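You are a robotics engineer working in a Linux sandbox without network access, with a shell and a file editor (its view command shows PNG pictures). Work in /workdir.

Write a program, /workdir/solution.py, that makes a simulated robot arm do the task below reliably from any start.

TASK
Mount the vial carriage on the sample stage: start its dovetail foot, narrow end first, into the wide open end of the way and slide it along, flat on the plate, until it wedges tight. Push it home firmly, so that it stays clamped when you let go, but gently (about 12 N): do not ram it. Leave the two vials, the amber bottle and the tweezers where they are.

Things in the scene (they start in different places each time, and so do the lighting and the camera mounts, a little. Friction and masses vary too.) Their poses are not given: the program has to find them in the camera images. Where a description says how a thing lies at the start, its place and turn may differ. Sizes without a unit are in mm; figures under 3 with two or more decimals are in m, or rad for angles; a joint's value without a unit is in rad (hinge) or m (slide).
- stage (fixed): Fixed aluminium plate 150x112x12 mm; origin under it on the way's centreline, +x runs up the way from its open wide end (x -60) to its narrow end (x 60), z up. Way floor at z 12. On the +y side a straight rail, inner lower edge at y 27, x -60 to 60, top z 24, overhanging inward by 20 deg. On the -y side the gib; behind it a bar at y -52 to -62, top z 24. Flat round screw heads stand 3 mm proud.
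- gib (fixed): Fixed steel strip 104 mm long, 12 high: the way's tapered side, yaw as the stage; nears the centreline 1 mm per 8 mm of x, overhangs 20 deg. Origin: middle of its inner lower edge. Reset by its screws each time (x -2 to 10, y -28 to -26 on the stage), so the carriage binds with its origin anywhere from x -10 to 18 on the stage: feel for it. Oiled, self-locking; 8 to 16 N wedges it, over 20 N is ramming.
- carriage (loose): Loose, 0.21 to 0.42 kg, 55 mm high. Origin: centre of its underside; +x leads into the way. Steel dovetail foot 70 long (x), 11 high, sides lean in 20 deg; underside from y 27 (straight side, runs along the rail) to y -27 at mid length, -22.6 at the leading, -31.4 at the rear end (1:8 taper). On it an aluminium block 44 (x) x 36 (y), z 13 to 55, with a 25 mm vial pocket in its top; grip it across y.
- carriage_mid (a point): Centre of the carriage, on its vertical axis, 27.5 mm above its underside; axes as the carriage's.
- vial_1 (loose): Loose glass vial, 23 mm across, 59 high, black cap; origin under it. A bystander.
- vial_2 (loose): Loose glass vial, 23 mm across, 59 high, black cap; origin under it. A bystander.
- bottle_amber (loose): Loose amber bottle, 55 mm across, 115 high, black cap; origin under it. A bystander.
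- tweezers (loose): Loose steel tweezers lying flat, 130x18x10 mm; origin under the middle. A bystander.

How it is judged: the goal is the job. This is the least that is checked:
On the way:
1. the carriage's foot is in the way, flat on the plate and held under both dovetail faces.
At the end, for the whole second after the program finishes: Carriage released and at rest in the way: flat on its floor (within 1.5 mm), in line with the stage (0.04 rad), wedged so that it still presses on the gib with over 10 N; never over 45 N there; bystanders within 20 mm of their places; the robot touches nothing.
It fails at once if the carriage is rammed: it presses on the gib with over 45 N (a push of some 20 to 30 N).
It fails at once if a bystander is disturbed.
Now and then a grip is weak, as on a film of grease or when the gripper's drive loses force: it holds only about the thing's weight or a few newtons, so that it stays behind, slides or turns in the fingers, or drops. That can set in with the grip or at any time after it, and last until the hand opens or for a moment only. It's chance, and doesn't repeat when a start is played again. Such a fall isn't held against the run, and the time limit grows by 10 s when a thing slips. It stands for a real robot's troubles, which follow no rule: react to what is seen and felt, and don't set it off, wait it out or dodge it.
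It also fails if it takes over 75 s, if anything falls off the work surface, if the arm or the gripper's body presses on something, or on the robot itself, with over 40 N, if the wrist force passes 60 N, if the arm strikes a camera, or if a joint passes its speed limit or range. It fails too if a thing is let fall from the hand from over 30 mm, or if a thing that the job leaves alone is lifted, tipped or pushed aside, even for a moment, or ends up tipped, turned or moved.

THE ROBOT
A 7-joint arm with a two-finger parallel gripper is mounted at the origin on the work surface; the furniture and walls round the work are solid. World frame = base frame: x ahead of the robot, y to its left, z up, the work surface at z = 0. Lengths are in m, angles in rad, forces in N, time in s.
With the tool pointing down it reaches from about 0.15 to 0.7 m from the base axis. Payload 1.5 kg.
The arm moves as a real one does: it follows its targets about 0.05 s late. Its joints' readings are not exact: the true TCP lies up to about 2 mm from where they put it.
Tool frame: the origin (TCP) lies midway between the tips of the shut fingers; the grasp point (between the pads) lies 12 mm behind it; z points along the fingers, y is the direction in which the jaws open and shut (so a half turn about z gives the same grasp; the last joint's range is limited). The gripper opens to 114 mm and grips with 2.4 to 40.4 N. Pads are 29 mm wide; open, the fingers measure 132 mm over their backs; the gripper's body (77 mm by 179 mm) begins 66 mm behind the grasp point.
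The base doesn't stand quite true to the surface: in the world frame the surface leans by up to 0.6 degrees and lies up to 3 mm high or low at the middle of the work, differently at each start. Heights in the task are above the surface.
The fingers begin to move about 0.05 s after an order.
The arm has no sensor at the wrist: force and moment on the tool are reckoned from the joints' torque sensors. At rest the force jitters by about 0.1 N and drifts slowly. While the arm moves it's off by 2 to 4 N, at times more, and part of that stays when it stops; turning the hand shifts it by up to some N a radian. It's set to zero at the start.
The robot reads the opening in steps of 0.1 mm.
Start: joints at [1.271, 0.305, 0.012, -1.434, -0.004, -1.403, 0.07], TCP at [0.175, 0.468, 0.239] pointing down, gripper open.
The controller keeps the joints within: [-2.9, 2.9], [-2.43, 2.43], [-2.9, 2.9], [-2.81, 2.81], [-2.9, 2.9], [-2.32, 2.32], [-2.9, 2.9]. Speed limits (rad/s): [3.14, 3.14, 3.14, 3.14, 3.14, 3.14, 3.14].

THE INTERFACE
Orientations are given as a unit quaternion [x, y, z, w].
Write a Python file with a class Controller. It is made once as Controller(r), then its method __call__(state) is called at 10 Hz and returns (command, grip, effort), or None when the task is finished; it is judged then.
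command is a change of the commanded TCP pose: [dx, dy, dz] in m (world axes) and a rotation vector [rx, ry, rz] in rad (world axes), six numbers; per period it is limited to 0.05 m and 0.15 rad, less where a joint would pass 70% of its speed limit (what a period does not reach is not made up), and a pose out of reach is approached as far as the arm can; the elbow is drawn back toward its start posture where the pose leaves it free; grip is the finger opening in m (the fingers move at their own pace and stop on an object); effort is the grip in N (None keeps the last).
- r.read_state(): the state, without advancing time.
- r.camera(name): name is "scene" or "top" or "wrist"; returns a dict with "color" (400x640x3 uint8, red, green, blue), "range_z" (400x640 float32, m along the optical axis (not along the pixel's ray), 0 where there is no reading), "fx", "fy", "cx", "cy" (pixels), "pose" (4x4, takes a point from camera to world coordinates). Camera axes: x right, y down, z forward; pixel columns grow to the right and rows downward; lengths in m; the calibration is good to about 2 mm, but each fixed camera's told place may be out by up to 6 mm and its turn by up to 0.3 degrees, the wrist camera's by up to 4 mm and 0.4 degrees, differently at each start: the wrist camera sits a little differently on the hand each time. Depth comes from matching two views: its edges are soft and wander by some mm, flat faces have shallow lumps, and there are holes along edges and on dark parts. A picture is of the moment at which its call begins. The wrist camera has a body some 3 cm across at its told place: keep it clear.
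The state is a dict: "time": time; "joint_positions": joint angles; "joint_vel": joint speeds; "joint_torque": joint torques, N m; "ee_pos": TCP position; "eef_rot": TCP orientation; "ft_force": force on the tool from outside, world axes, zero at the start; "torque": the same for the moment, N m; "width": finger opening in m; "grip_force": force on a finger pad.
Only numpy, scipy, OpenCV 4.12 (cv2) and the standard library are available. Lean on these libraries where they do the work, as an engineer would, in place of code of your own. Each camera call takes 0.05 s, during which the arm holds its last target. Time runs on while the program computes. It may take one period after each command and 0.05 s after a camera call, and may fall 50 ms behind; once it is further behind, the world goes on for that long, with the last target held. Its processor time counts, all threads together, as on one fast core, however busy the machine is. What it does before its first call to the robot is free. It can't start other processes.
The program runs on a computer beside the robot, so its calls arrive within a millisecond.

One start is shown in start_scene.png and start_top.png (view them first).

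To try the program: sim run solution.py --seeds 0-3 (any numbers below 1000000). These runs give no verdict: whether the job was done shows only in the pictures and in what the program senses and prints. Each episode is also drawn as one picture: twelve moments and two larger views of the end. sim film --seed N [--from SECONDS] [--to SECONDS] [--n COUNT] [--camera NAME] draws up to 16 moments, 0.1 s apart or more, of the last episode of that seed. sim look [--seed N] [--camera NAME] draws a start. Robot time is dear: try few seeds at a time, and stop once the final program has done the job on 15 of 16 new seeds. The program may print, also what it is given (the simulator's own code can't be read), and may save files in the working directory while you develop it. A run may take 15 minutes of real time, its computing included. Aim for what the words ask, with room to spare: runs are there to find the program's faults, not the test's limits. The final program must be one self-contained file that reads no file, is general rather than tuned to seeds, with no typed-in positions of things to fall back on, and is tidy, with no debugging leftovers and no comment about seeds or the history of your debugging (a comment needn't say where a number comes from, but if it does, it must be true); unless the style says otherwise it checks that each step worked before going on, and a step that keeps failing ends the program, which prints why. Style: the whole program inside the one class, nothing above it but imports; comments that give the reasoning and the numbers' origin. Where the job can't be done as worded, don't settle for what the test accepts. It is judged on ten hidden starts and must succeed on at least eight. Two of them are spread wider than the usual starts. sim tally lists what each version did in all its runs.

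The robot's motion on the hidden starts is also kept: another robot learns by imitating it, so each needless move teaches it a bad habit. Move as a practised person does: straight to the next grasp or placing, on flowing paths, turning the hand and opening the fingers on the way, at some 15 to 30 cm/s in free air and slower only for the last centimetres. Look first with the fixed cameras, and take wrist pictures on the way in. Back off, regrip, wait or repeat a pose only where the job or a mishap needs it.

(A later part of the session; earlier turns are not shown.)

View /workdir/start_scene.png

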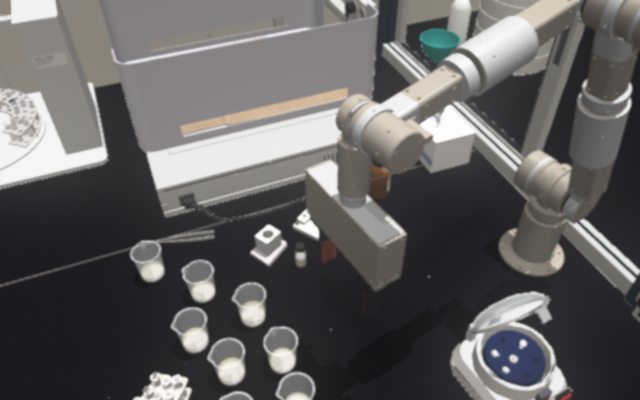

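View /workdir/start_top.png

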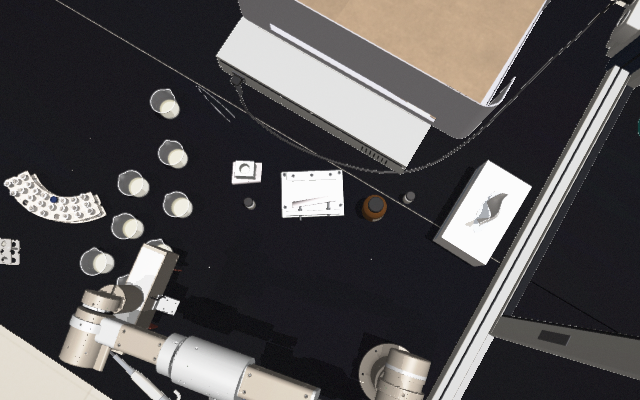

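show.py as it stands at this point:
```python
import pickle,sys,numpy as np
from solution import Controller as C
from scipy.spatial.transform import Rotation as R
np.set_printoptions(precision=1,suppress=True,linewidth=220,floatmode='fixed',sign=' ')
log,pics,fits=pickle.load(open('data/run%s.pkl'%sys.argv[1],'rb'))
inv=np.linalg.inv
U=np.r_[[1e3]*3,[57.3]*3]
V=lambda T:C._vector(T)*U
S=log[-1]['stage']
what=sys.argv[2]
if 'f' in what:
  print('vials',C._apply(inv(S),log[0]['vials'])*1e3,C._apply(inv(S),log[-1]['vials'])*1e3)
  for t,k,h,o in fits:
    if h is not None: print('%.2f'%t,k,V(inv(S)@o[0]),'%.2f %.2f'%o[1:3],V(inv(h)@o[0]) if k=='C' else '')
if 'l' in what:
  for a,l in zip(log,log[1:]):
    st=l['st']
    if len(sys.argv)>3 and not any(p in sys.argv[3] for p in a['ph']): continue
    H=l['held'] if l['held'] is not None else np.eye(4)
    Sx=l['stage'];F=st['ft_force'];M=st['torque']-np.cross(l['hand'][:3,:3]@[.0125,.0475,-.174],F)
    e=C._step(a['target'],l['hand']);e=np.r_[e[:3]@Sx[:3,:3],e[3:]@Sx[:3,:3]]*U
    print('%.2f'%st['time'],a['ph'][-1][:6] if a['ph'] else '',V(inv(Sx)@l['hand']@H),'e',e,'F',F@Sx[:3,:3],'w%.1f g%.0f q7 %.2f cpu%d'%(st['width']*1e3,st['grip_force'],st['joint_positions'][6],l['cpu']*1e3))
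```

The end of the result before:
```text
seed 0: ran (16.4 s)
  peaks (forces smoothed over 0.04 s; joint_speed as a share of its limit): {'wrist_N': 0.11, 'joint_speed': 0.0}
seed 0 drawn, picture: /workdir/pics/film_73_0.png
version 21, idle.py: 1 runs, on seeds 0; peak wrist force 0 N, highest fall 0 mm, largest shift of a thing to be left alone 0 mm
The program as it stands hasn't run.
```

```bash
cd /workdir && python3 - <<'P'
import pickle,cv2,numpy as np
log,pics,fits=pickle.load(open('data/run0.pkl','rb'))
print([round(p['t'],1) for p in pics])
ims=[]
for p in pics[:24]:
    im=cv2.imdecode(p['jpg'],1); im=(255*(im/255.)**0.5).astype('u1'); im=cv2.resize(im,(480,300),interpolation=cv2.INTER_AREA); cv2.putText(im,'%.1f'%p['t'],(5,20),0,.7,(0,255,255),2); ims.append(im)
while len(ims)%4: ims.append(ims[0]*0)
cv2.imwrite('a.png',np.vstack([np.hstack(ims[i:i+4]) for i in range(0,len(ims),4)]))
P
python3 show.py 0 l _carry_get_behind_withdraw | cut -c1-150
```

View /workdir/a.png

```text
[0.0, 0.0, 2.0, 3.4, 3.7, 4.0, 4.4, 4.7, 5.1, 5.4, 5.8, 6.1, 6.5, 6.8, 7.2, 7.4, 7.8, 8.2, 8.7, 9.1, 9.6, 10.0, 10.5, 14.5]
3.58 _carry [-159.2   87.7   -0.5    0.3    0.3  145.5] e [ 0.3 -0.1 -3.9 -0.1 -0.1 -0.1] F [ 0.0  0.5 -2.2] w35.9 g35 q7 -0.13 cpu0
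3.67 _carry [-156.8   84.9    2.7    0.4    0.8  145.5] e [ 2.6 -2.7 -8.7 -0.5 -0.5 -0.1] F [-0.7 -0.0 -3.5] w35.9 g35 q7 -0.13 cpu38
3.83 _carry [-157.5   85.4   13.6    0.4    0.6  145.5] e [ 2.0 -2.2 -8.2 -0.3 -0.3 -0.0] F [-0.3  0.8 -4.7] w35.9 g35 q7 -0.12 cpu0
3.92 _carry [-159.7   87.5   27.3    0.3    0.2  145.5] e [-0.0 -0.2 -4.9  0.0  0.0  0.0] F [-0.3 -0.6 -2.6] w35.9 g35 q7 -0.12 cpu0
4.03 _carry [-160.2   88.4   38.4    0.2   -0.0  145.0] e [-1.0  1.2 -1.7  0.1  0.2  0.4] F [-1.6  1.7 -2.9] w35.9 g35 q7 -0.11 cpu45
4.17 _carry [-159.2   87.8   43.9    0.2   -0.0  143.5] e [-1.3  1.7  0.8  0.0  0.2  0.8] F [-0.7  1.0 -4.2] w35.9 g35 q7 -0.09 cpu0
4.28 _carry [-158.7   88.9   46.3   -0.1   -0.3  141.2] e [-2.5  4.2  3.3  0.3  0.4  1.2] F [-0.7  1.9 -3.5] w35.9 g35 q7 -0.05 cpu0
4.38 _carry [-155.8   86.9   45.8   -0.4   -0.2  138.1] e [-1.9  4.3  2.8  0.1  0.4  1.5] F [-0.2  1.6 -2.2] w35.9 g35 q7 0.00 cpu47
4.53 _carry [-152.7   82.7   44.9   -0.7    0.1  133.9] e [-1.6  2.6  1.8 -0.1  0.2  1.4] F [ 1.0  2.3 -1.6] w35.9 g35 q7 0.08 cpu0
4.62 _carry [-150.6   80.7   44.6   -1.0   -0.1  129.9] e [-2.7  3.3  1.5  0.0  0.4  2.2] F [ 0.7  2.7 -2.4] w35.9 g35 q7 0.14 cpu0
4.72 _carry [-147.0   77.0   44.3   -1.5   -0.1  125.1] e [-2.8  2.8  1.2 -0.0  0.3  2.7] F [ 0.5  1.5 -3.5] w35.9 g35 q7 0.23 cpu41
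4.88 _carry [-143.7   71.2   43.9   -1.9    0.1  119.2] e [-3.6  0.5  0.8 -0.2  0.3  2.6] F [ 0.3  2.3 -3.4] w35.9 g35 q7 0.33 cpu0
4.97 _carry [-140.0   68.7   44.0   -2.4   -0.1  113.6] e [-4.1  1.8  0.9 -0.0  0.4  3.3] F [ 1.6  2.4 -3.6] w35.9 g35 q7 0.42 cpu0
5.08 _carry [-134.3   65.0   44.2   -3.1   -0.1  107.2] e [-4.4  2.0  0.6  0.0  0.5  3.3] F [ 2.9  3.0 -1.9] w35.9 g35 q7 0.53 cpu37
5.22 _carry [-129.6   60.9   44.5   -3.6   -0.1  100.2] e [-4.0  2.3  1.1  0.1  0.6  3.4] F [ 0.9  4.7 -2.4] w35.9 g35 q7 0.64 cpu0
5.33 _carry [-124.7   56.6   45.5   -4.1   -0.1   93.2] e [-3.7  2.6  2.2  0.1  0.6  3.5] F [ 2.2  1.8 -4.5] w35.9 g35 q7 0.76 cpu0
5.42 _carry [-121.0   51.4   46.2   -4.7    0.1   85.8] e [-4.6  2.3  3.1  0.2  0.8  3.4] F [ 3.8  3.9 -2.7] w35.9 g35 q7 0.88 cpu39
5.58 _carry [-116.7   47.2   46.9   -5.1    0.0   78.4] e [-5.2  2.9  3.9  0.3  0.9  3.4] F [ 1.9  4.7 -2.6] w35.9 g35 q7 0.99 cpu0
5.67 _carry [-110.8   42.1   46.6   -5.8    0.2   71.2] e [-4.4  2.7  3.6  0.3  0.8  3.7] F [ 4.5  3.2 -2.8] w35.9 g35 q7 1.10 cpu0
5.78 _carry [-105.5   36.7   45.8   -6.6    0.5   63.7] e [-4.0  2.6  3.0  0.2  0.8  3.5] F [ 4.2  3.0 -3.8] w35.9 g35 q7 1.22 cpu38
5.92 _carry [-100.6   32.5   45.2   -7.1    0.5   56.3] e [-4.0  3.1  2.2  0.3  0.7  3.4] F [ 3.6  3.8 -3.1] w35.9 g35 q7 1.32 cpu0
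6.03 _carry [-95.3  26.9  43.6  -7.9   0.5  49.4] e [-3.3  2.2  0.6  0.1  0.5  3.6] F [ 4.7  2.2 -2.8] w35.9 g35 q7 1.42 cpu0
6.12 _carry [-90.7  21.4  41.9  -8.7   0.6  42.6] e [-3.2  1.4 -1.4  0.0  0.3  3.5] F [ 6.0  3.2 -3.4] w35.9 g35 q7 1.52 cpu37
6.28 _carry [-86.1  17.0  40.8  -9.3   0.5  35.9] e [-2.6  1.4 -2.6 -0.1  0.3  3.3] F [ 4.1  2.8 -2.3] w35.9 g35 q7 1.62 cpu0
6.38 _carry [-82.4  12.2  40.8  -9.8   0.4  29.8] e [-2.7  0.8 -2.6 -0.1  0.2  3.3] F [ 5.4  3.2 -2.8] w35.9 g35 q7 1.71 cpu1
6.47 _carry [-78.3   8.4  41.2 -10.4   0.3  23.7] e [-1.8  0.9 -2.0 -0.1  0.2  2.9] F [ 5.8  2.1 -2.5] w35.9 g35 q7 1.79 cpu49
6.62 _carry [-74.3   6.0  41.6 -10.8   0.3  18.4] e [-0.9  1.9 -1.7 -0.1  0.2  2.7] F [ 6.2  1.2 -2.5] w35.9 g35 q7 1.86 cpu0
6.72 _carry [-71.4   2.3  41.9 -11.2   0.2  13.6] e [-0.8  1.2 -1.5 -0.1  0.1  2.4] F [ 6.2  1.7 -3.6] w35.9 g35 q7 1.93 cpu0
6.83 _carry [-69.3  -1.0  42.3 -11.4   0.2   9.4] e [-0.7  0.7 -1.1 -0.1  0.1  2.0] F [ 6.0  1.4 -3.2] w35.9 g35 q7 1.99 cpu41
6.97 _carry [-65.6  -1.5  42.6 -11.6   0.2   6.1] e [ 1.1  2.1 -0.8  0.0  0.1  1.8] F [ 5.7 -0.0 -2.3] w35.9 g35 q7 2.03 cpu0
7.08 _carry [-63.5  -3.1  42.9 -11.8   0.0   3.1] e [ 1.8  2.0 -0.6  0.0  0.0  1.2] F [ 6.1  0.6 -2.1] w35.9 g35 q7 2.08 cpu0
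7.17 _carry [-62.4  -5.0  42.9 -11.8   0.1   1.1] e [ 2.0  1.4 -0.5 -0.0 -0.0  0.6] F [ 6.4  0.8 -2.6] w35.9 g35 q7 2.11 cpu45
7.33 _carry [-62.3  -6.7  42.6 -12.1   0.1   0.2] e [ 1.9 -0.2 -1.0 -0.2  0.1  0.2] F [ 7.8  0.4 -3.7] w35.9 g35 q7 2.12 cpu0
7.42 _carry [-62.7  -7.7  42.5 -12.2   0.0   0.1] e [ 1.5 -1.2 -1.1 -0.3  0.0  0.1] F [ 7.7  0.5 -3.8] w35.9 g35 q7 2.13 cpu44
10.93 _get_b [-16.5  -0.3  31.7  -0.1  -0.3  -0.2] e [ 5.5  0.2 -1.3 -0.1  0.0 -0.1] F [ 8.0 -0.5 -2.4] w51.5 g0 q7 2.30 cpu0
11.03 _get_b [-22.1  -0.9  33.8  -0.2  -1.0  -0.3] e [ 7.7 -0.4  0.6 -0.1  0.3 -0.2] F [ 8.8  0.6 -0.7] w51.9 g0 q7 2.32 cpu0
11.12 _get_b [-34.9   0.3  34.7   0.1  -1.8  -0.1] e [ 5.0  0.8  1.2  0.1  0.8 -0.1] F [ 7.7  0.1 -0.1] w52.0 g0 q7 2.36 cpu0
11.22 _get_b [-46.5  -0.1  34.8   0.2  -2.9   0.0] e [ 3.3  0.4  1.0  0.2  0.9  0.1] F [ 8.0  0.2 -0.3] w52.0 g0 q7 2.39 cpu0
11.32 _get_b [-56.9  -2.3  34.6   0.1  -4.0   0.4] e [-0.0 -1.7  0.7  0.0  0.8  0.4] F [ 8.0 -1.8 -1.9] w52.0 g0 q7 2.42 cpu0
11.43 _get_b [-60.8  -1.9  34.3   0.1  -4.7   0.3] e [-1.8 -1.3  0.3  0.0  0.3  0.3] F [ 7.4  0.5 -0.9] w49.6 g0 q7 2.43 cpu0
11.53 _get_b [-60.6  -1.3  34.1   0.0  -5.0   0.2] e [-1.6 -0.8  0.1  0.0  0.0  0.2] F [ 7.0 -0.1 -0.4] w39.8 g0 q7 2.44 cpu0
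11.62 _get_b [-60.8  -1.4  33.9   0.0  -5.0   0.2] e [-1.8 -0.9 -0.1  0.0  0.0  0.2] F [ 6.9 -0.2  0.2] w28.7 g0 q7 2.44 cpu0
13.53 _withd [-34.7  -0.1  34.2   0.6  -3.5   0.2] e [-13.3   0.4   1.6   0.5   1.4   0.3] F [-4.9  0.5 -0.0] w6.0 g6 q7 2.42 cpu0
13.62 _withd [-34.8  -0.2  34.2   0.6  -3.6   0.4] e [-7.5  0.2  1.2  0.4  0.9  0.3] F [-0.5  2.9 -3.5] w6.0 g4 q7 2.42 cpu0
13.72 _withd [-34.9  -0.5  34.7   0.6  -3.8   0.4] e [-0.6 -0.2  1.1  0.2  0.2  0.3] F [ 2.9  3.4 -5.2] w6.0 g2 q7 2.42 cpu0
13.82 _withd [-35.2  -1.2  35.6   0.4  -4.0   0.2] e [ 5.1 -1.0  0.6 -0.1 -0.4  0.0] F [ 7.4  0.1 -0.8] w6.0 g0 q7 2.43 cpu0
13.93 _withd [-38.6  -0.4  37.9   0.4  -3.8   0.1] e [ 4.1 -0.3 -3.9 -0.1 -0.4 -0.1] F [ 8.5 -0.2 -1.2] w8.5 g0 q7 2.43 cpu0
14.03 _withd [-40.6  -1.3  45.3   0.3  -3.9   0.1] e [ 2.2 -1.2 -7.8 -0.3 -0.4 -0.1] F [ 7.2 -0.6 -1.8] w18.3 g0 q7 2.44 cpu0
14.12 _withd [-41.6  -0.6  58.1   0.4  -3.8   0.1] e [ 1.2 -0.6 -8.5 -0.2 -0.3 -0.1] F [ 6.2  0.4 -1.1] w29.4 g0 q7 2.44 cpu0
14.22 _withd [-42.2  -0.6  72.0   0.4  -3.7   0.2] e [ 0.7 -0.6 -8.2 -0.2 -0.3 -0.0] F [ 6.4 -1.1  0.4] w40.6 g0 q7 2.44 cpu0
14.32 _withd [-42.7  -0.6  84.6   0.4  -3.7   0.2] e [ 0.2 -0.6 -6.9 -0.1 -0.2  0.0] F [ 7.8  0.6 -1.6] w50.0 g0 q7 2.44 cpu0
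14.43 _withd [-43.7  -0.5  94.1   0.5  -3.6   0.3] e [-0.8 -0.6 -4.1 -0.1 -0.1  0.1] F [ 8.0 -0.1 -0.6] w51.7 g0 q7 2.44 cpu0
14.53 _withd [-44.3  -0.6  98.0   0.6  -3.5   0.2] e [-1.3 -0.4 -0.9 -0.0 -0.0  0.1] F [ 7.2  0.2  0.1] w52.0 g0 q7 2.44 cpu56
```

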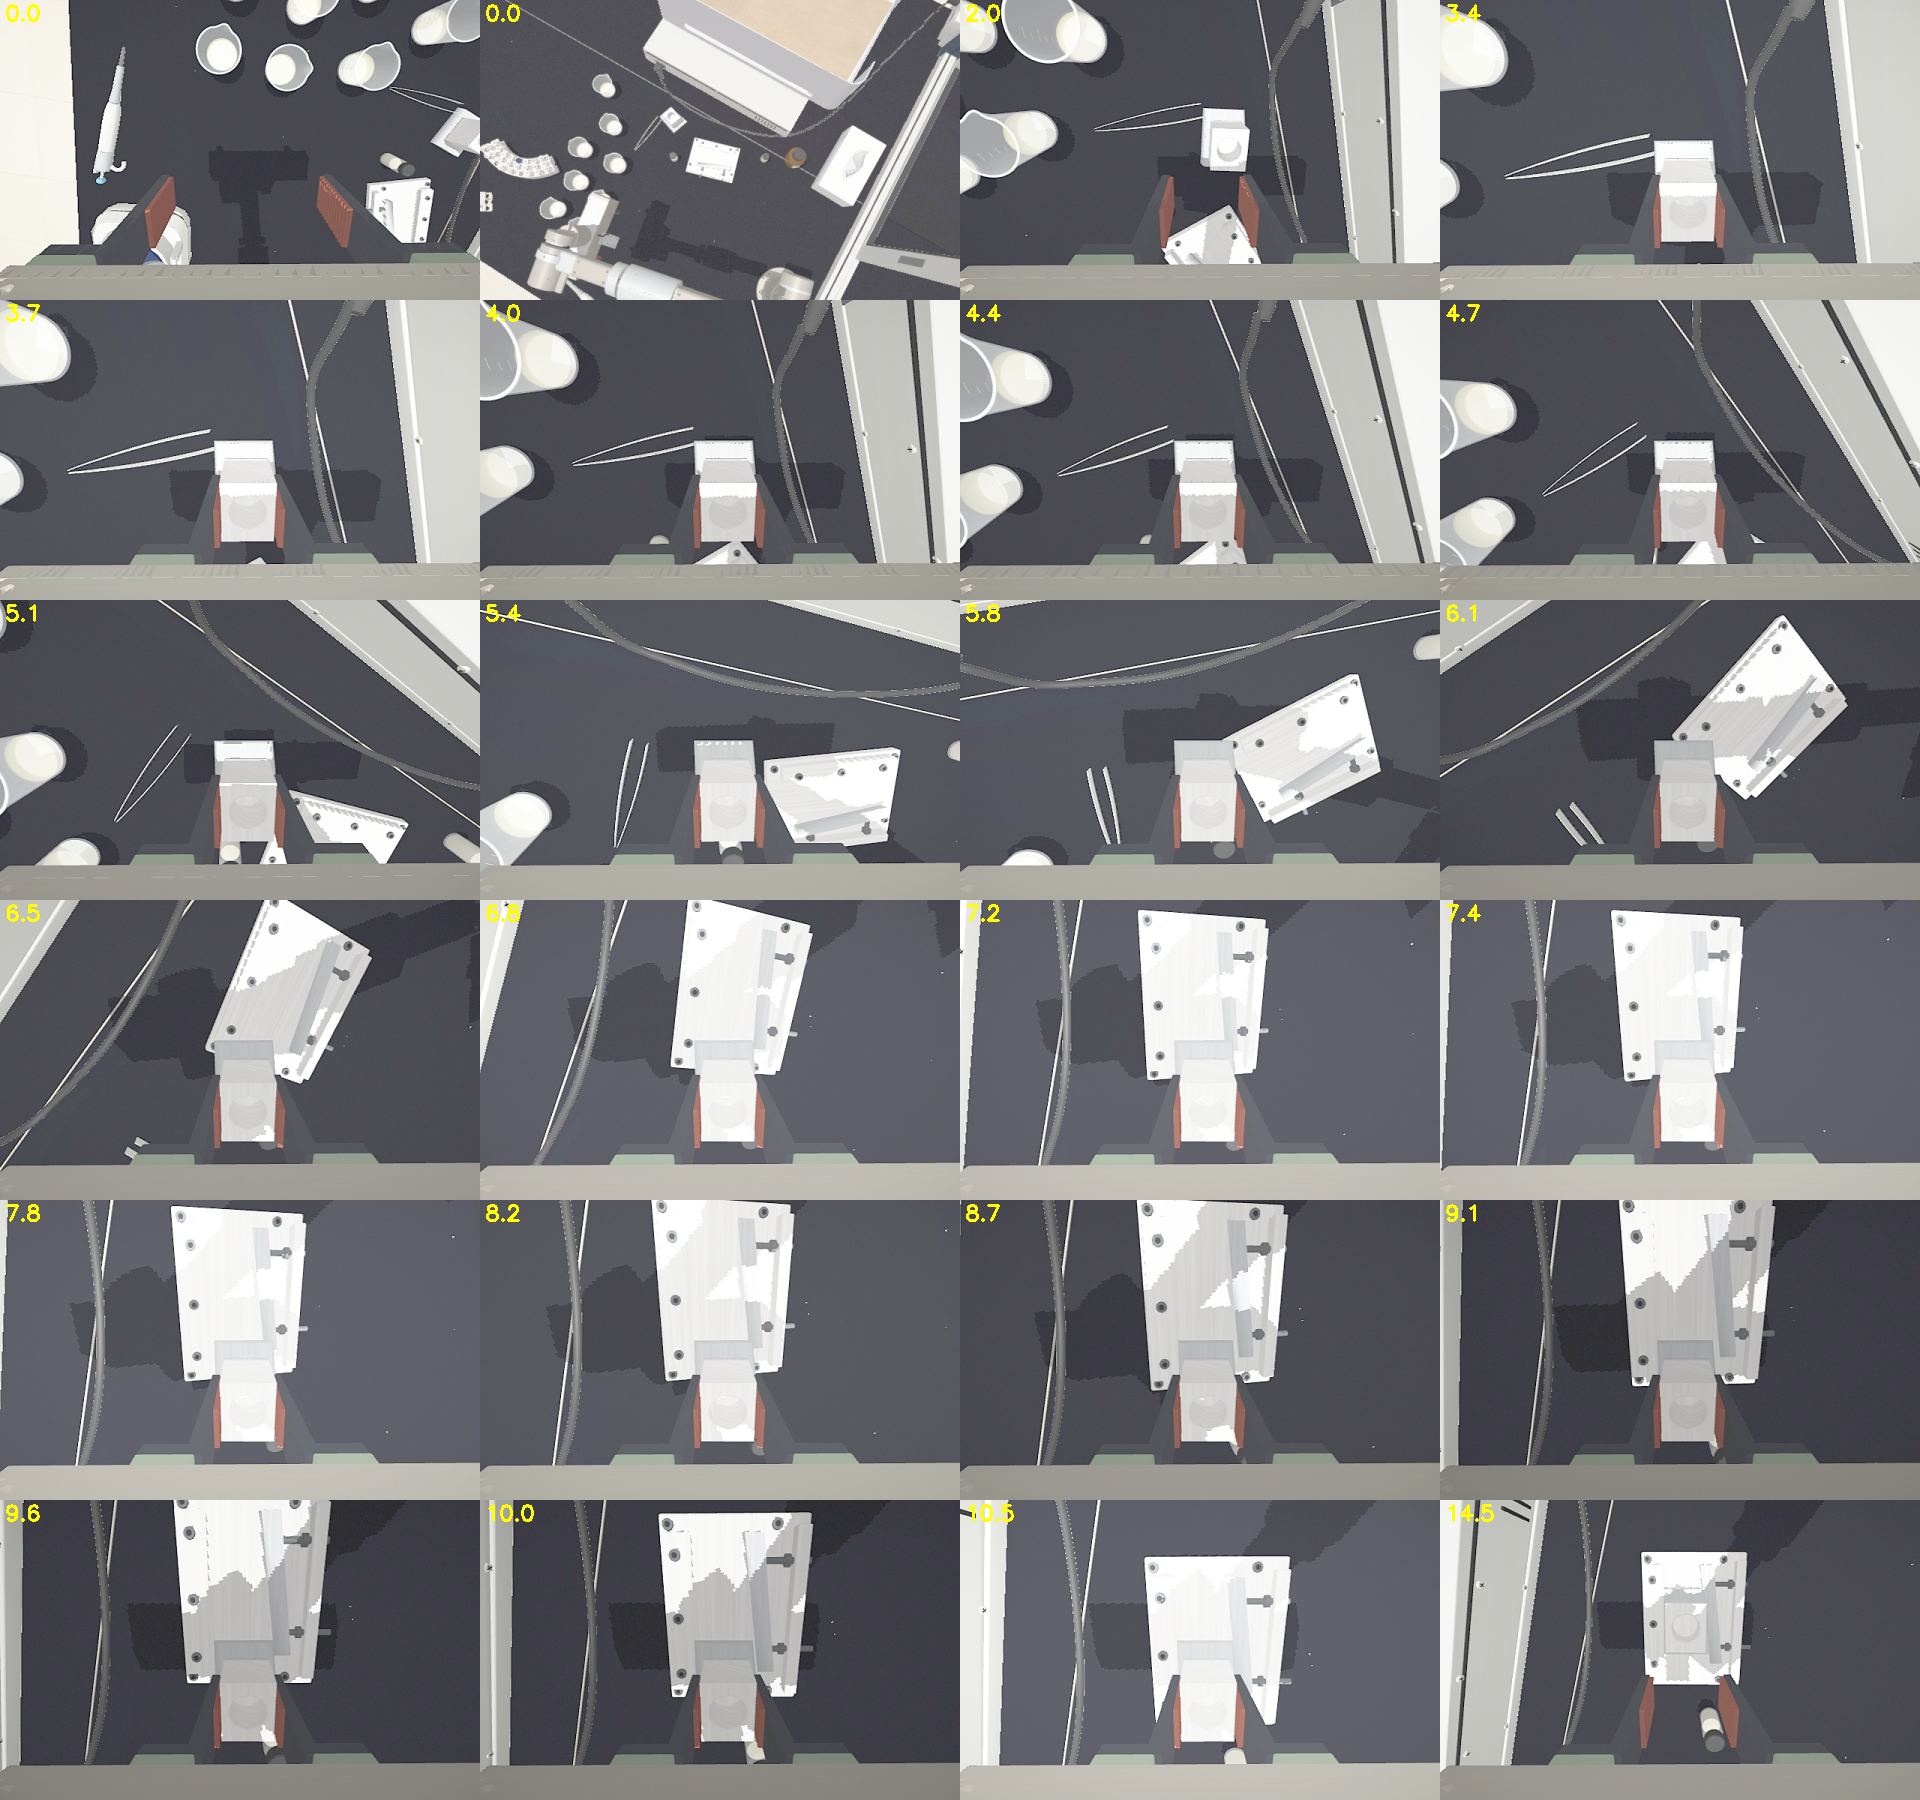

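```bash
cd /workdir && sim run solution.py --seeds 100-103; sim tally | tail -2
```

```text
seed 100: ran (13.07 s, 0.23 s of it while the program computed)
  peaks (forces smoothed over 0.04 s; joint_speed as a share of its limit): {'wrist_N': 12.35, 'joint_speed': 0.42}
  printed:
    Wedged at x -0.8 mm with 11.2 N
seed 101: ran (15.47 s, 0.22 s of it while the program computed)
  peaks (forces smoothed over 0.04 s; joint_speed as a share of its limit): {'wrist_N': 11.15, 'joint_speed': 0.35}
  printed:
    3.4 s: the carriage has slipped in the fingers
    Wedged at x -4.7 mm with 11.3 N
seed 102: ran (13.97 s, 0.22 s of it while the program computed)
  peaks (forces smoothed over 0.04 s; joint_speed as a share of its limit): {'wrist_N': 12.56, 'joint_speed': 0.32}
  printed:
    Wedged at x 6.7 mm with 11.6 N
seed 103: ran (13.53 s, 0.18 s of it while the program computed)
  peaks (forces smoothed over 0.04 s; joint_speed as a share of its limit): {'wrist_N': 11.4, 'joint_speed': 0.42}
  printed:
    Wedged at x 14.5 mm with 11.1 N
seed 100 drawn, picture: /workdir/pics/film_77_100.png
seed 101 drawn, picture: /workdir/pics/film_77_101.png
seed 102 drawn, picture: /workdir/pics/film_77_102.png
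seed 103 drawn, picture: /workdir/pics/film_77_103.png
4 run
version 21, idle.py: 1 runs, on seeds 0; peak wrist force 0 N, highest fall 0 mm, largest shift of a thing to be left alone 0 mm
version 22, solution.py as it stands: 4 runs, on seeds 100-103; peak wrist force 13 N, highest fall 0 mm, largest shift of a thing to be left alone 0 mm
```

View /workdir/pics/film_77_101.png

```bash
cd /workdir && sim run solution.py --seeds 104-109 | grep -v drawn; sim tally | tail -1
```

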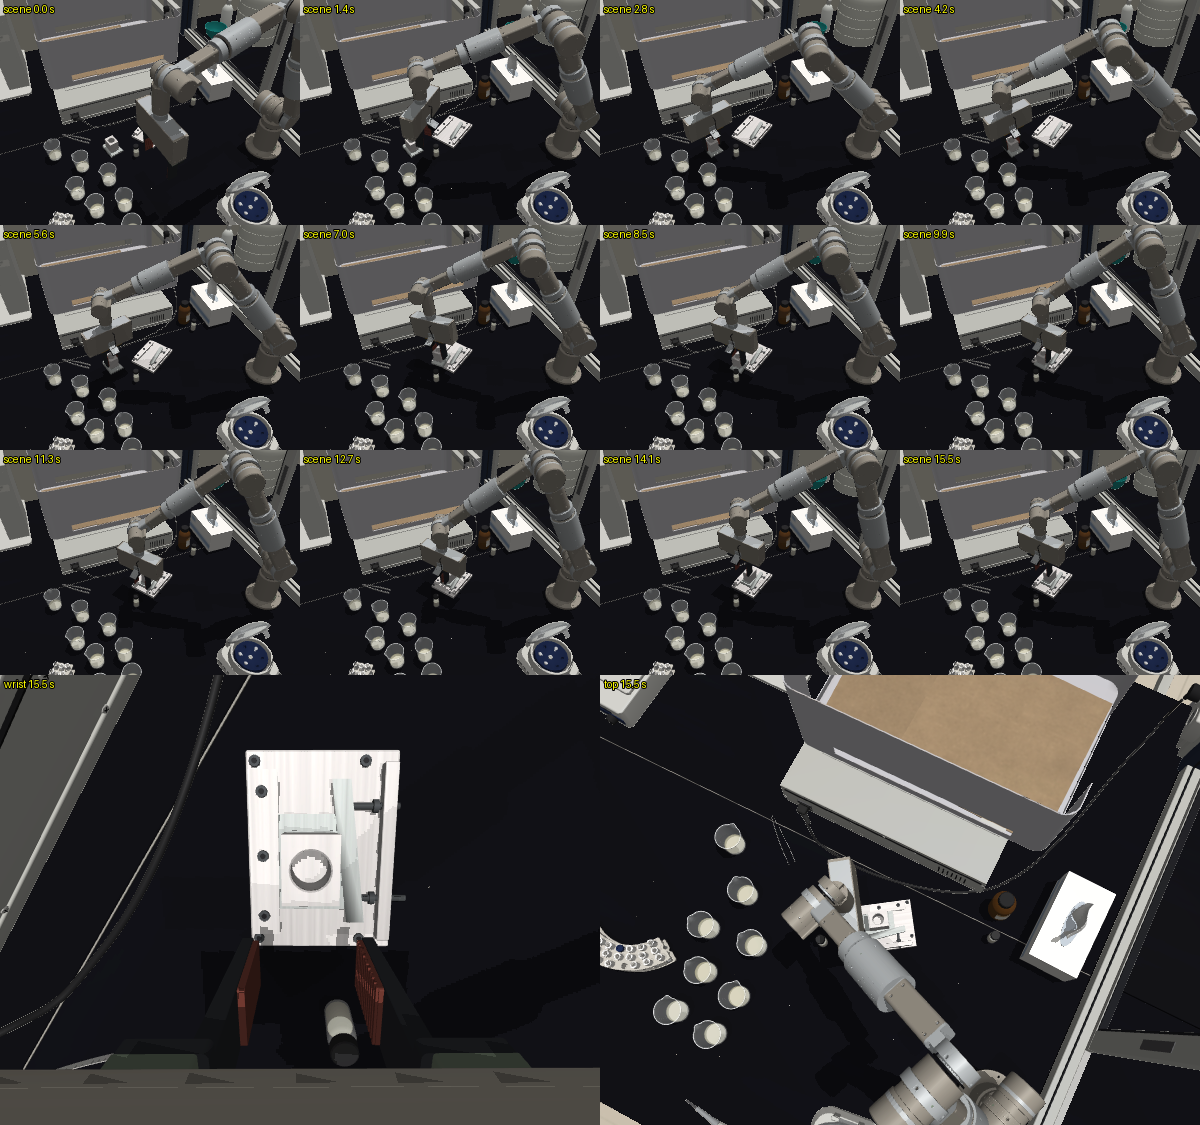

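```text
seed 104: ran (13.42 s, 0.22 s of it while the program computed)
  peaks (forces smoothed over 0.04 s; joint_speed as a share of its limit): {'wrist_N': 11.02, 'joint_speed': 0.41}
  printed:
    Wedged at x -2.5 mm with 11.3 N
seed 105: ran (13.14 s, 0.19 s of it while the program computed)
  peaks (forces smoothed over 0.04 s; joint_speed as a share of its limit): {'wrist_N': 12.5, 'joint_speed': 0.42}
  printed:
    Wedged at x 7.3 mm with 11.2 N
seed 106: ran (16.52 s, 0.23 s of it while the program computed)
  peaks (forces smoothed over 0.04 s; joint_speed as a share of its limit): {'wrist_N': 12.58, 'joint_speed': 0.39}
  printed:
    Wedged at x 16.0 mm with 11.5 N
seed 107: ran (13.58 s, 0.23 s of it while the program computed)
  peaks (forces smoothed over 0.04 s; joint_speed as a share of its limit): {'wrist_N': 13.07, 'joint_speed': 0.32}
  printed:
    Wedged at x 8.5 mm with 11.8 N
seed 108: ran (12.76 s, 0.21 s of it while the program computed)
  peaks (forces smoothed over 0.04 s; joint_speed as a share of its limit): {'wrist_N': 12.71, 'joint_speed': 0.41}
  printed:
    Wedged at x -3.1 mm with 11.0 N
seed 109: ran (14.32 s, 0.22 s of it while the program computed)
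  peaks (forces smoothed over 0.04 s; joint_speed as a share of its limit): {'wrist_N': 12.42, 'joint_speed': 0.38}
  printed:
    Wedged at x 10.5 mm with 11.5 N
6 run
version 22, solution.py as it stands: 10 runs, on seeds 100-109; peak wrist force 13 N, highest fall 0 mm, largest shift of a thing to be left alone 0 mm
```

```bash
cd /workdir && sim run solution.py --seeds 110-115 | grep -v drawn; sim tally | tail -1
python3 - <<'P'
import cv2,glob,numpy as np,os
ims=[]
for n in range(100,116):
    f=max(glob.glob('pics/film_*_%d.png'%n),key=os.path.getmtime); im=cv2.imread(f)[675:,:600]
    im=cv2.resize(im,(480,360),interpolation=cv2.INTER_AREA); cv2.putText(im,str(n),(400,25),0,.8,(0,255,255),2); ims.append(im)
cv2.imwrite('a.png',np.vstack([np.hstack(ims[i:i+4]) for i in range(0,16,4)]))
P
```

View /workdir/a.png

```text
seed 110: ran (13.27 s, 0.22 s of it while the program computed)
  peaks (forces smoothed over 0.04 s; joint_speed as a share of its limit): {'wrist_N': 12.72, 'joint_speed': 0.3}
  printed:
    Wedged at x -4.9 mm with 11.0 N
seed 111: ran (21.25 s, 0.2 s of it while the program computed)
  peaks (forces smoothed over 0.04 s; joint_speed as a share of its limit): {'wrist_N': 11.65, 'joint_speed': 0.41}
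  printed:
    7.8 s: the carriage has slipped in the fingers
    9.2 s: the carriage has slipped in the fingers
    Wedged at x 14.5 mm with 11.4 N
seed 112: ran (15.24 s, 0.14 s of it while the program computed)
  peaks (forces smoothed over 0.04 s; joint_speed as a share of its limit): {'wrist_N': 12.93, 'joint_speed': 0.42}
  printed:
    Wedged at x -2.3 mm with 11.4 N
seed 113: ran (13.02 s, 0.17 s of it while the program computed)
  peaks (forces smoothed over 0.04 s; joint_speed as a share of its limit): {'wrist_N': 10.65, 'joint_speed': 0.41}
  printed:
    Wedged at x -4.9 mm with 11.2 N
seed 114: ran (14.11 s, 0.21 s of it while the program computed)
  peaks (forces smoothed over 0.04 s; joint_speed as a share of its limit): {'wrist_N': 11.16, 'joint_speed': 0.38}
  printed:
    Wedged at x 3.5 mm with 11.1 N
seed 115: ran (14.73 s, 0.38 s of it while the program computed)
  peaks (forces smoothed over 0.04 s; joint_speed as a share of its limit): {'wrist_N': 12.31, 'joint_speed': 0.37}
  printed:
    Wedged at x 4.9 mm with 11.5 N
6 run
version 22, solution.py as it stands: 16 runs, on seeds 100-115; peak wrist force 13 N, highest fall 1 mm, largest shift of a thing to be left alone 0 mm
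```

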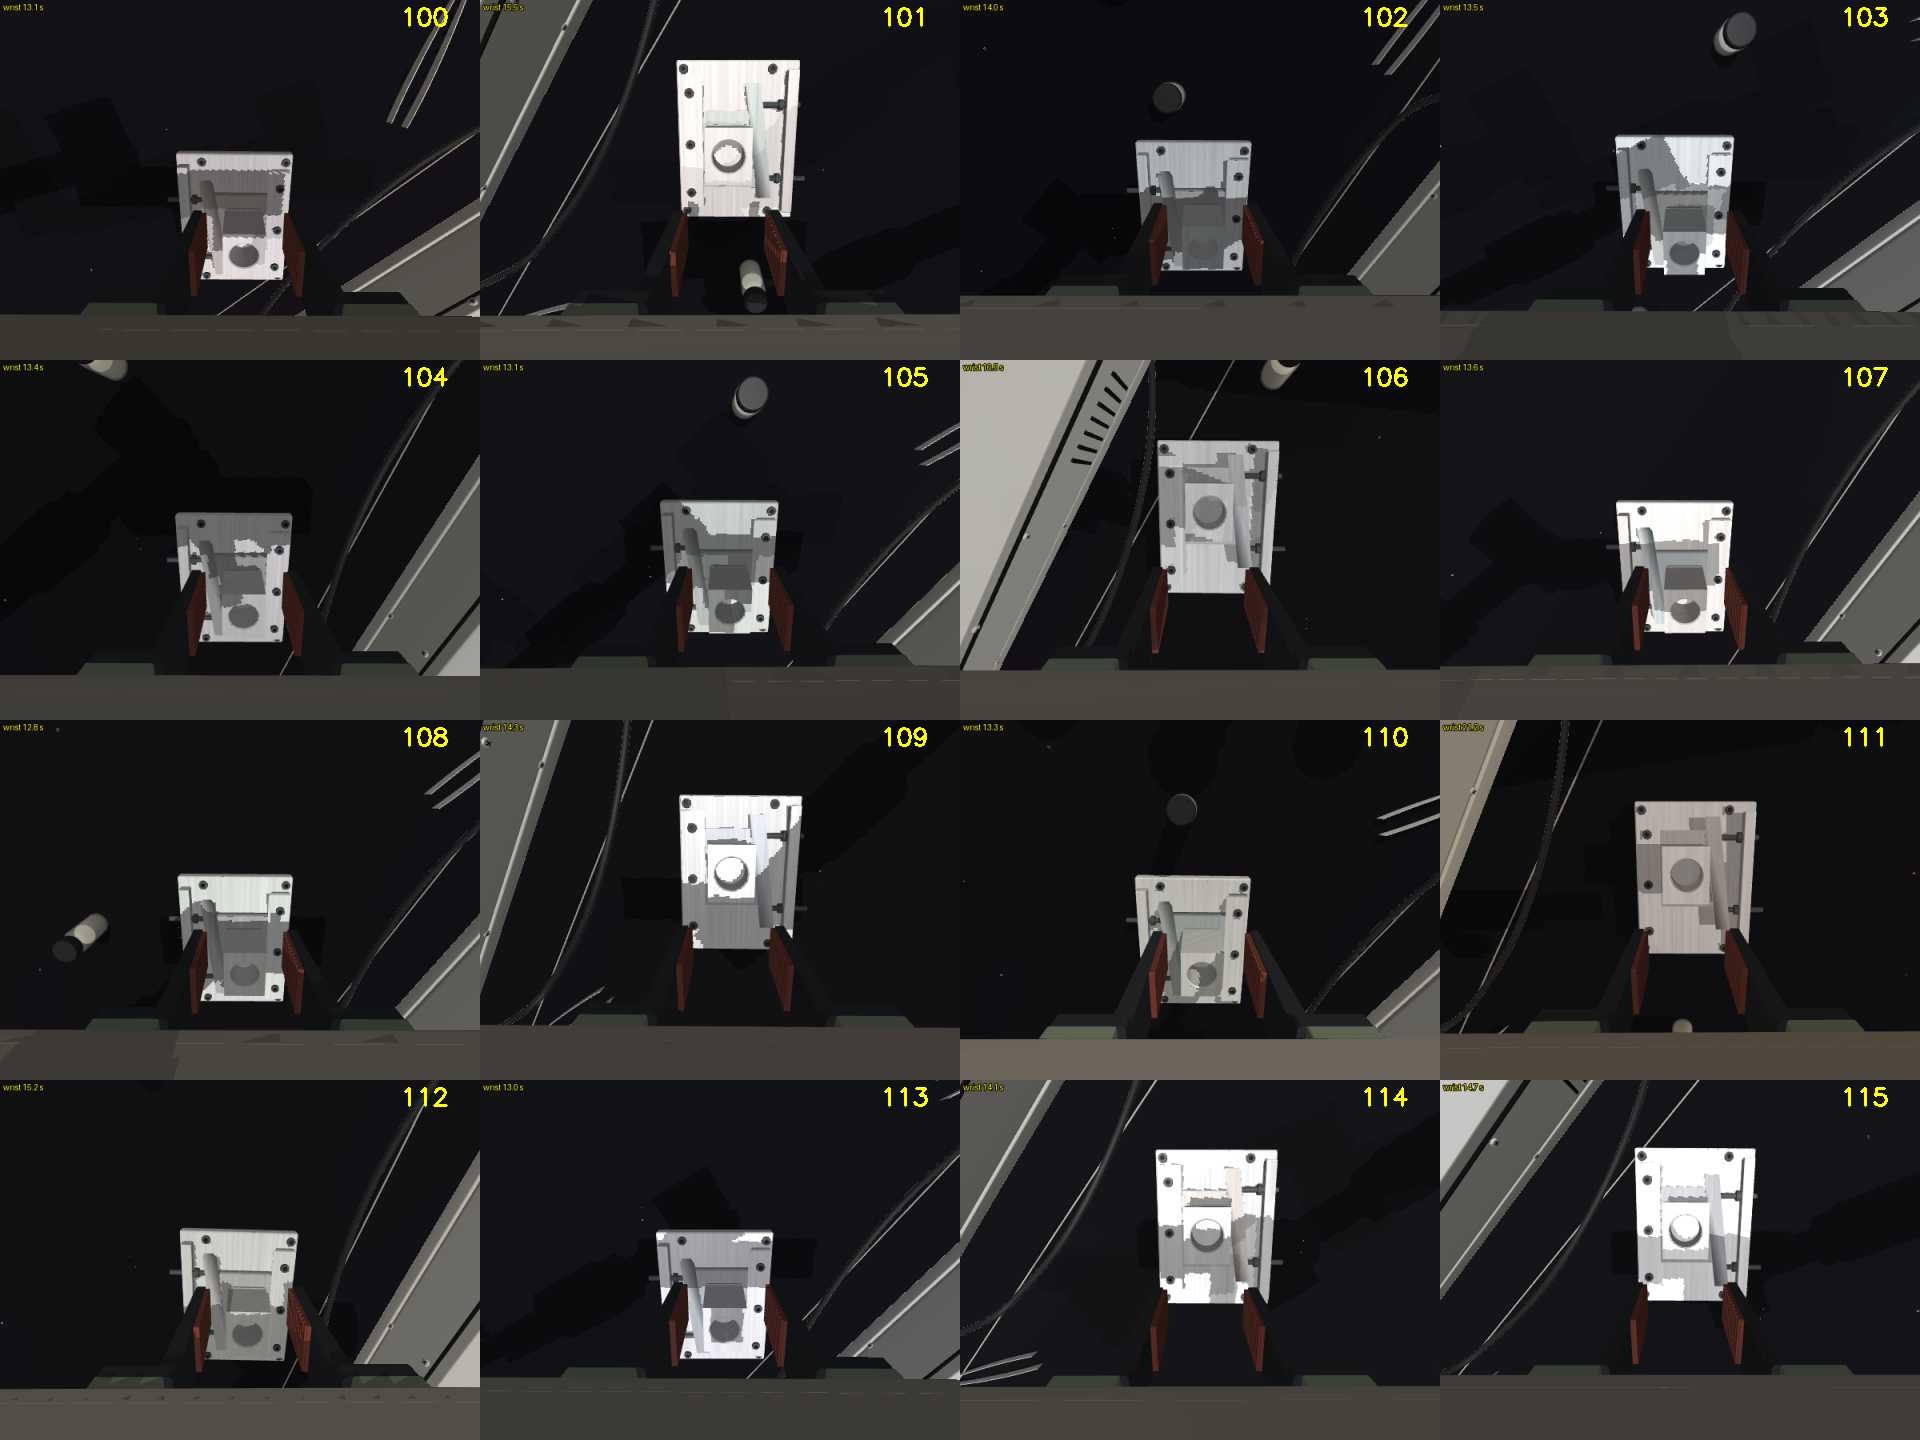

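```bash
cd /workdir && sim film --seed 111 --from 6.5 --to 14.5 --n 16 --camera wrist; cp $(ls -t pics/part_*_111.png | head -1) b.png; grep -n -i -E "seed|debug|open\(.*['\"]|pickle|TODO" solution.py; head -7 solution.py; awk 'length>120' solution.py | wc -l; python3 -m pyflakes solution.py 2>&1 | head -3; sim tally | tail -1
```

View /workdir/b.png

```text
picture: /workdir/pics/part_2_111.png
import cv2
import numpy as np
from scipy import ndimage
from scipy.spatial.transform import Rotation


class Controller:
0
version 22, solution.py as it stands: 16 runs, on seeds 100-115; peak wrist force 13 N, highest fall 1 mm, largest shift of a thing to be left alone 0 mm
```

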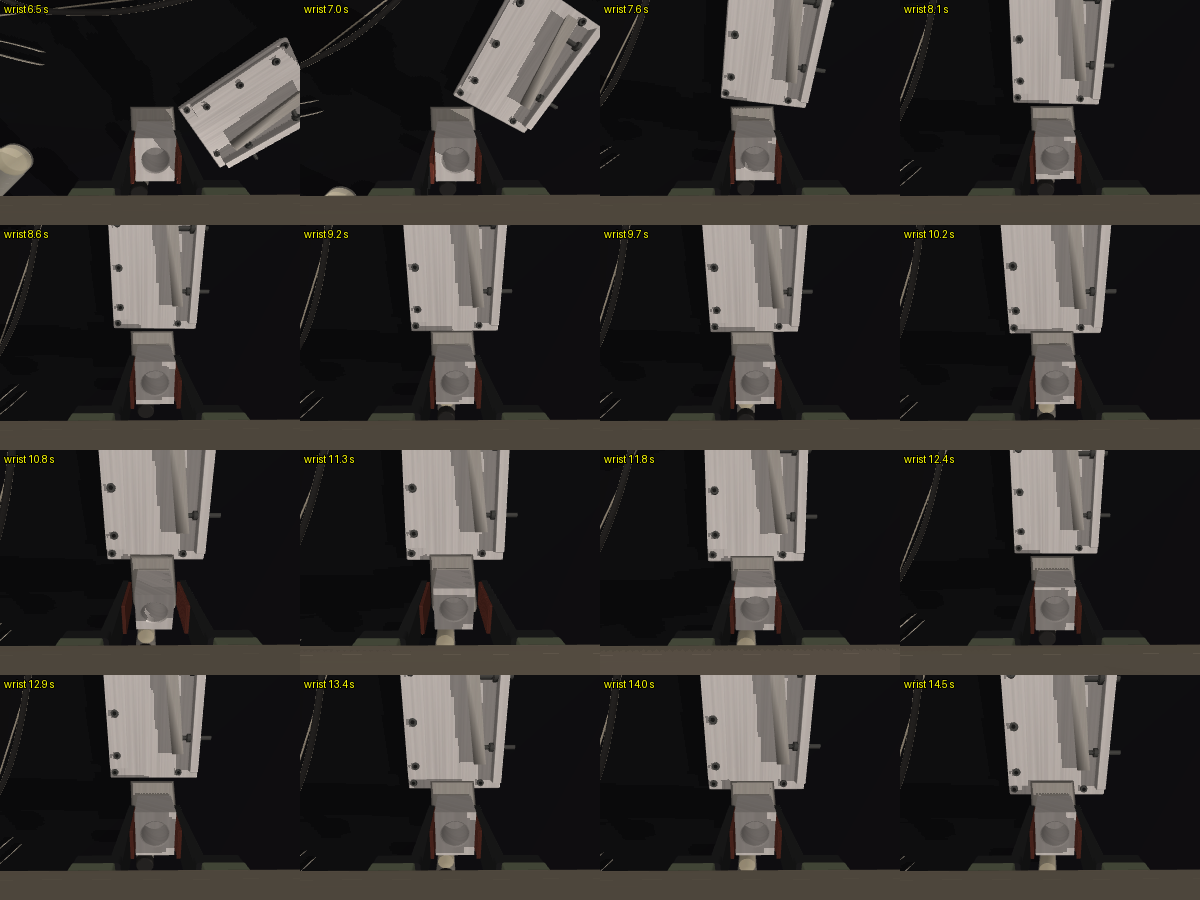

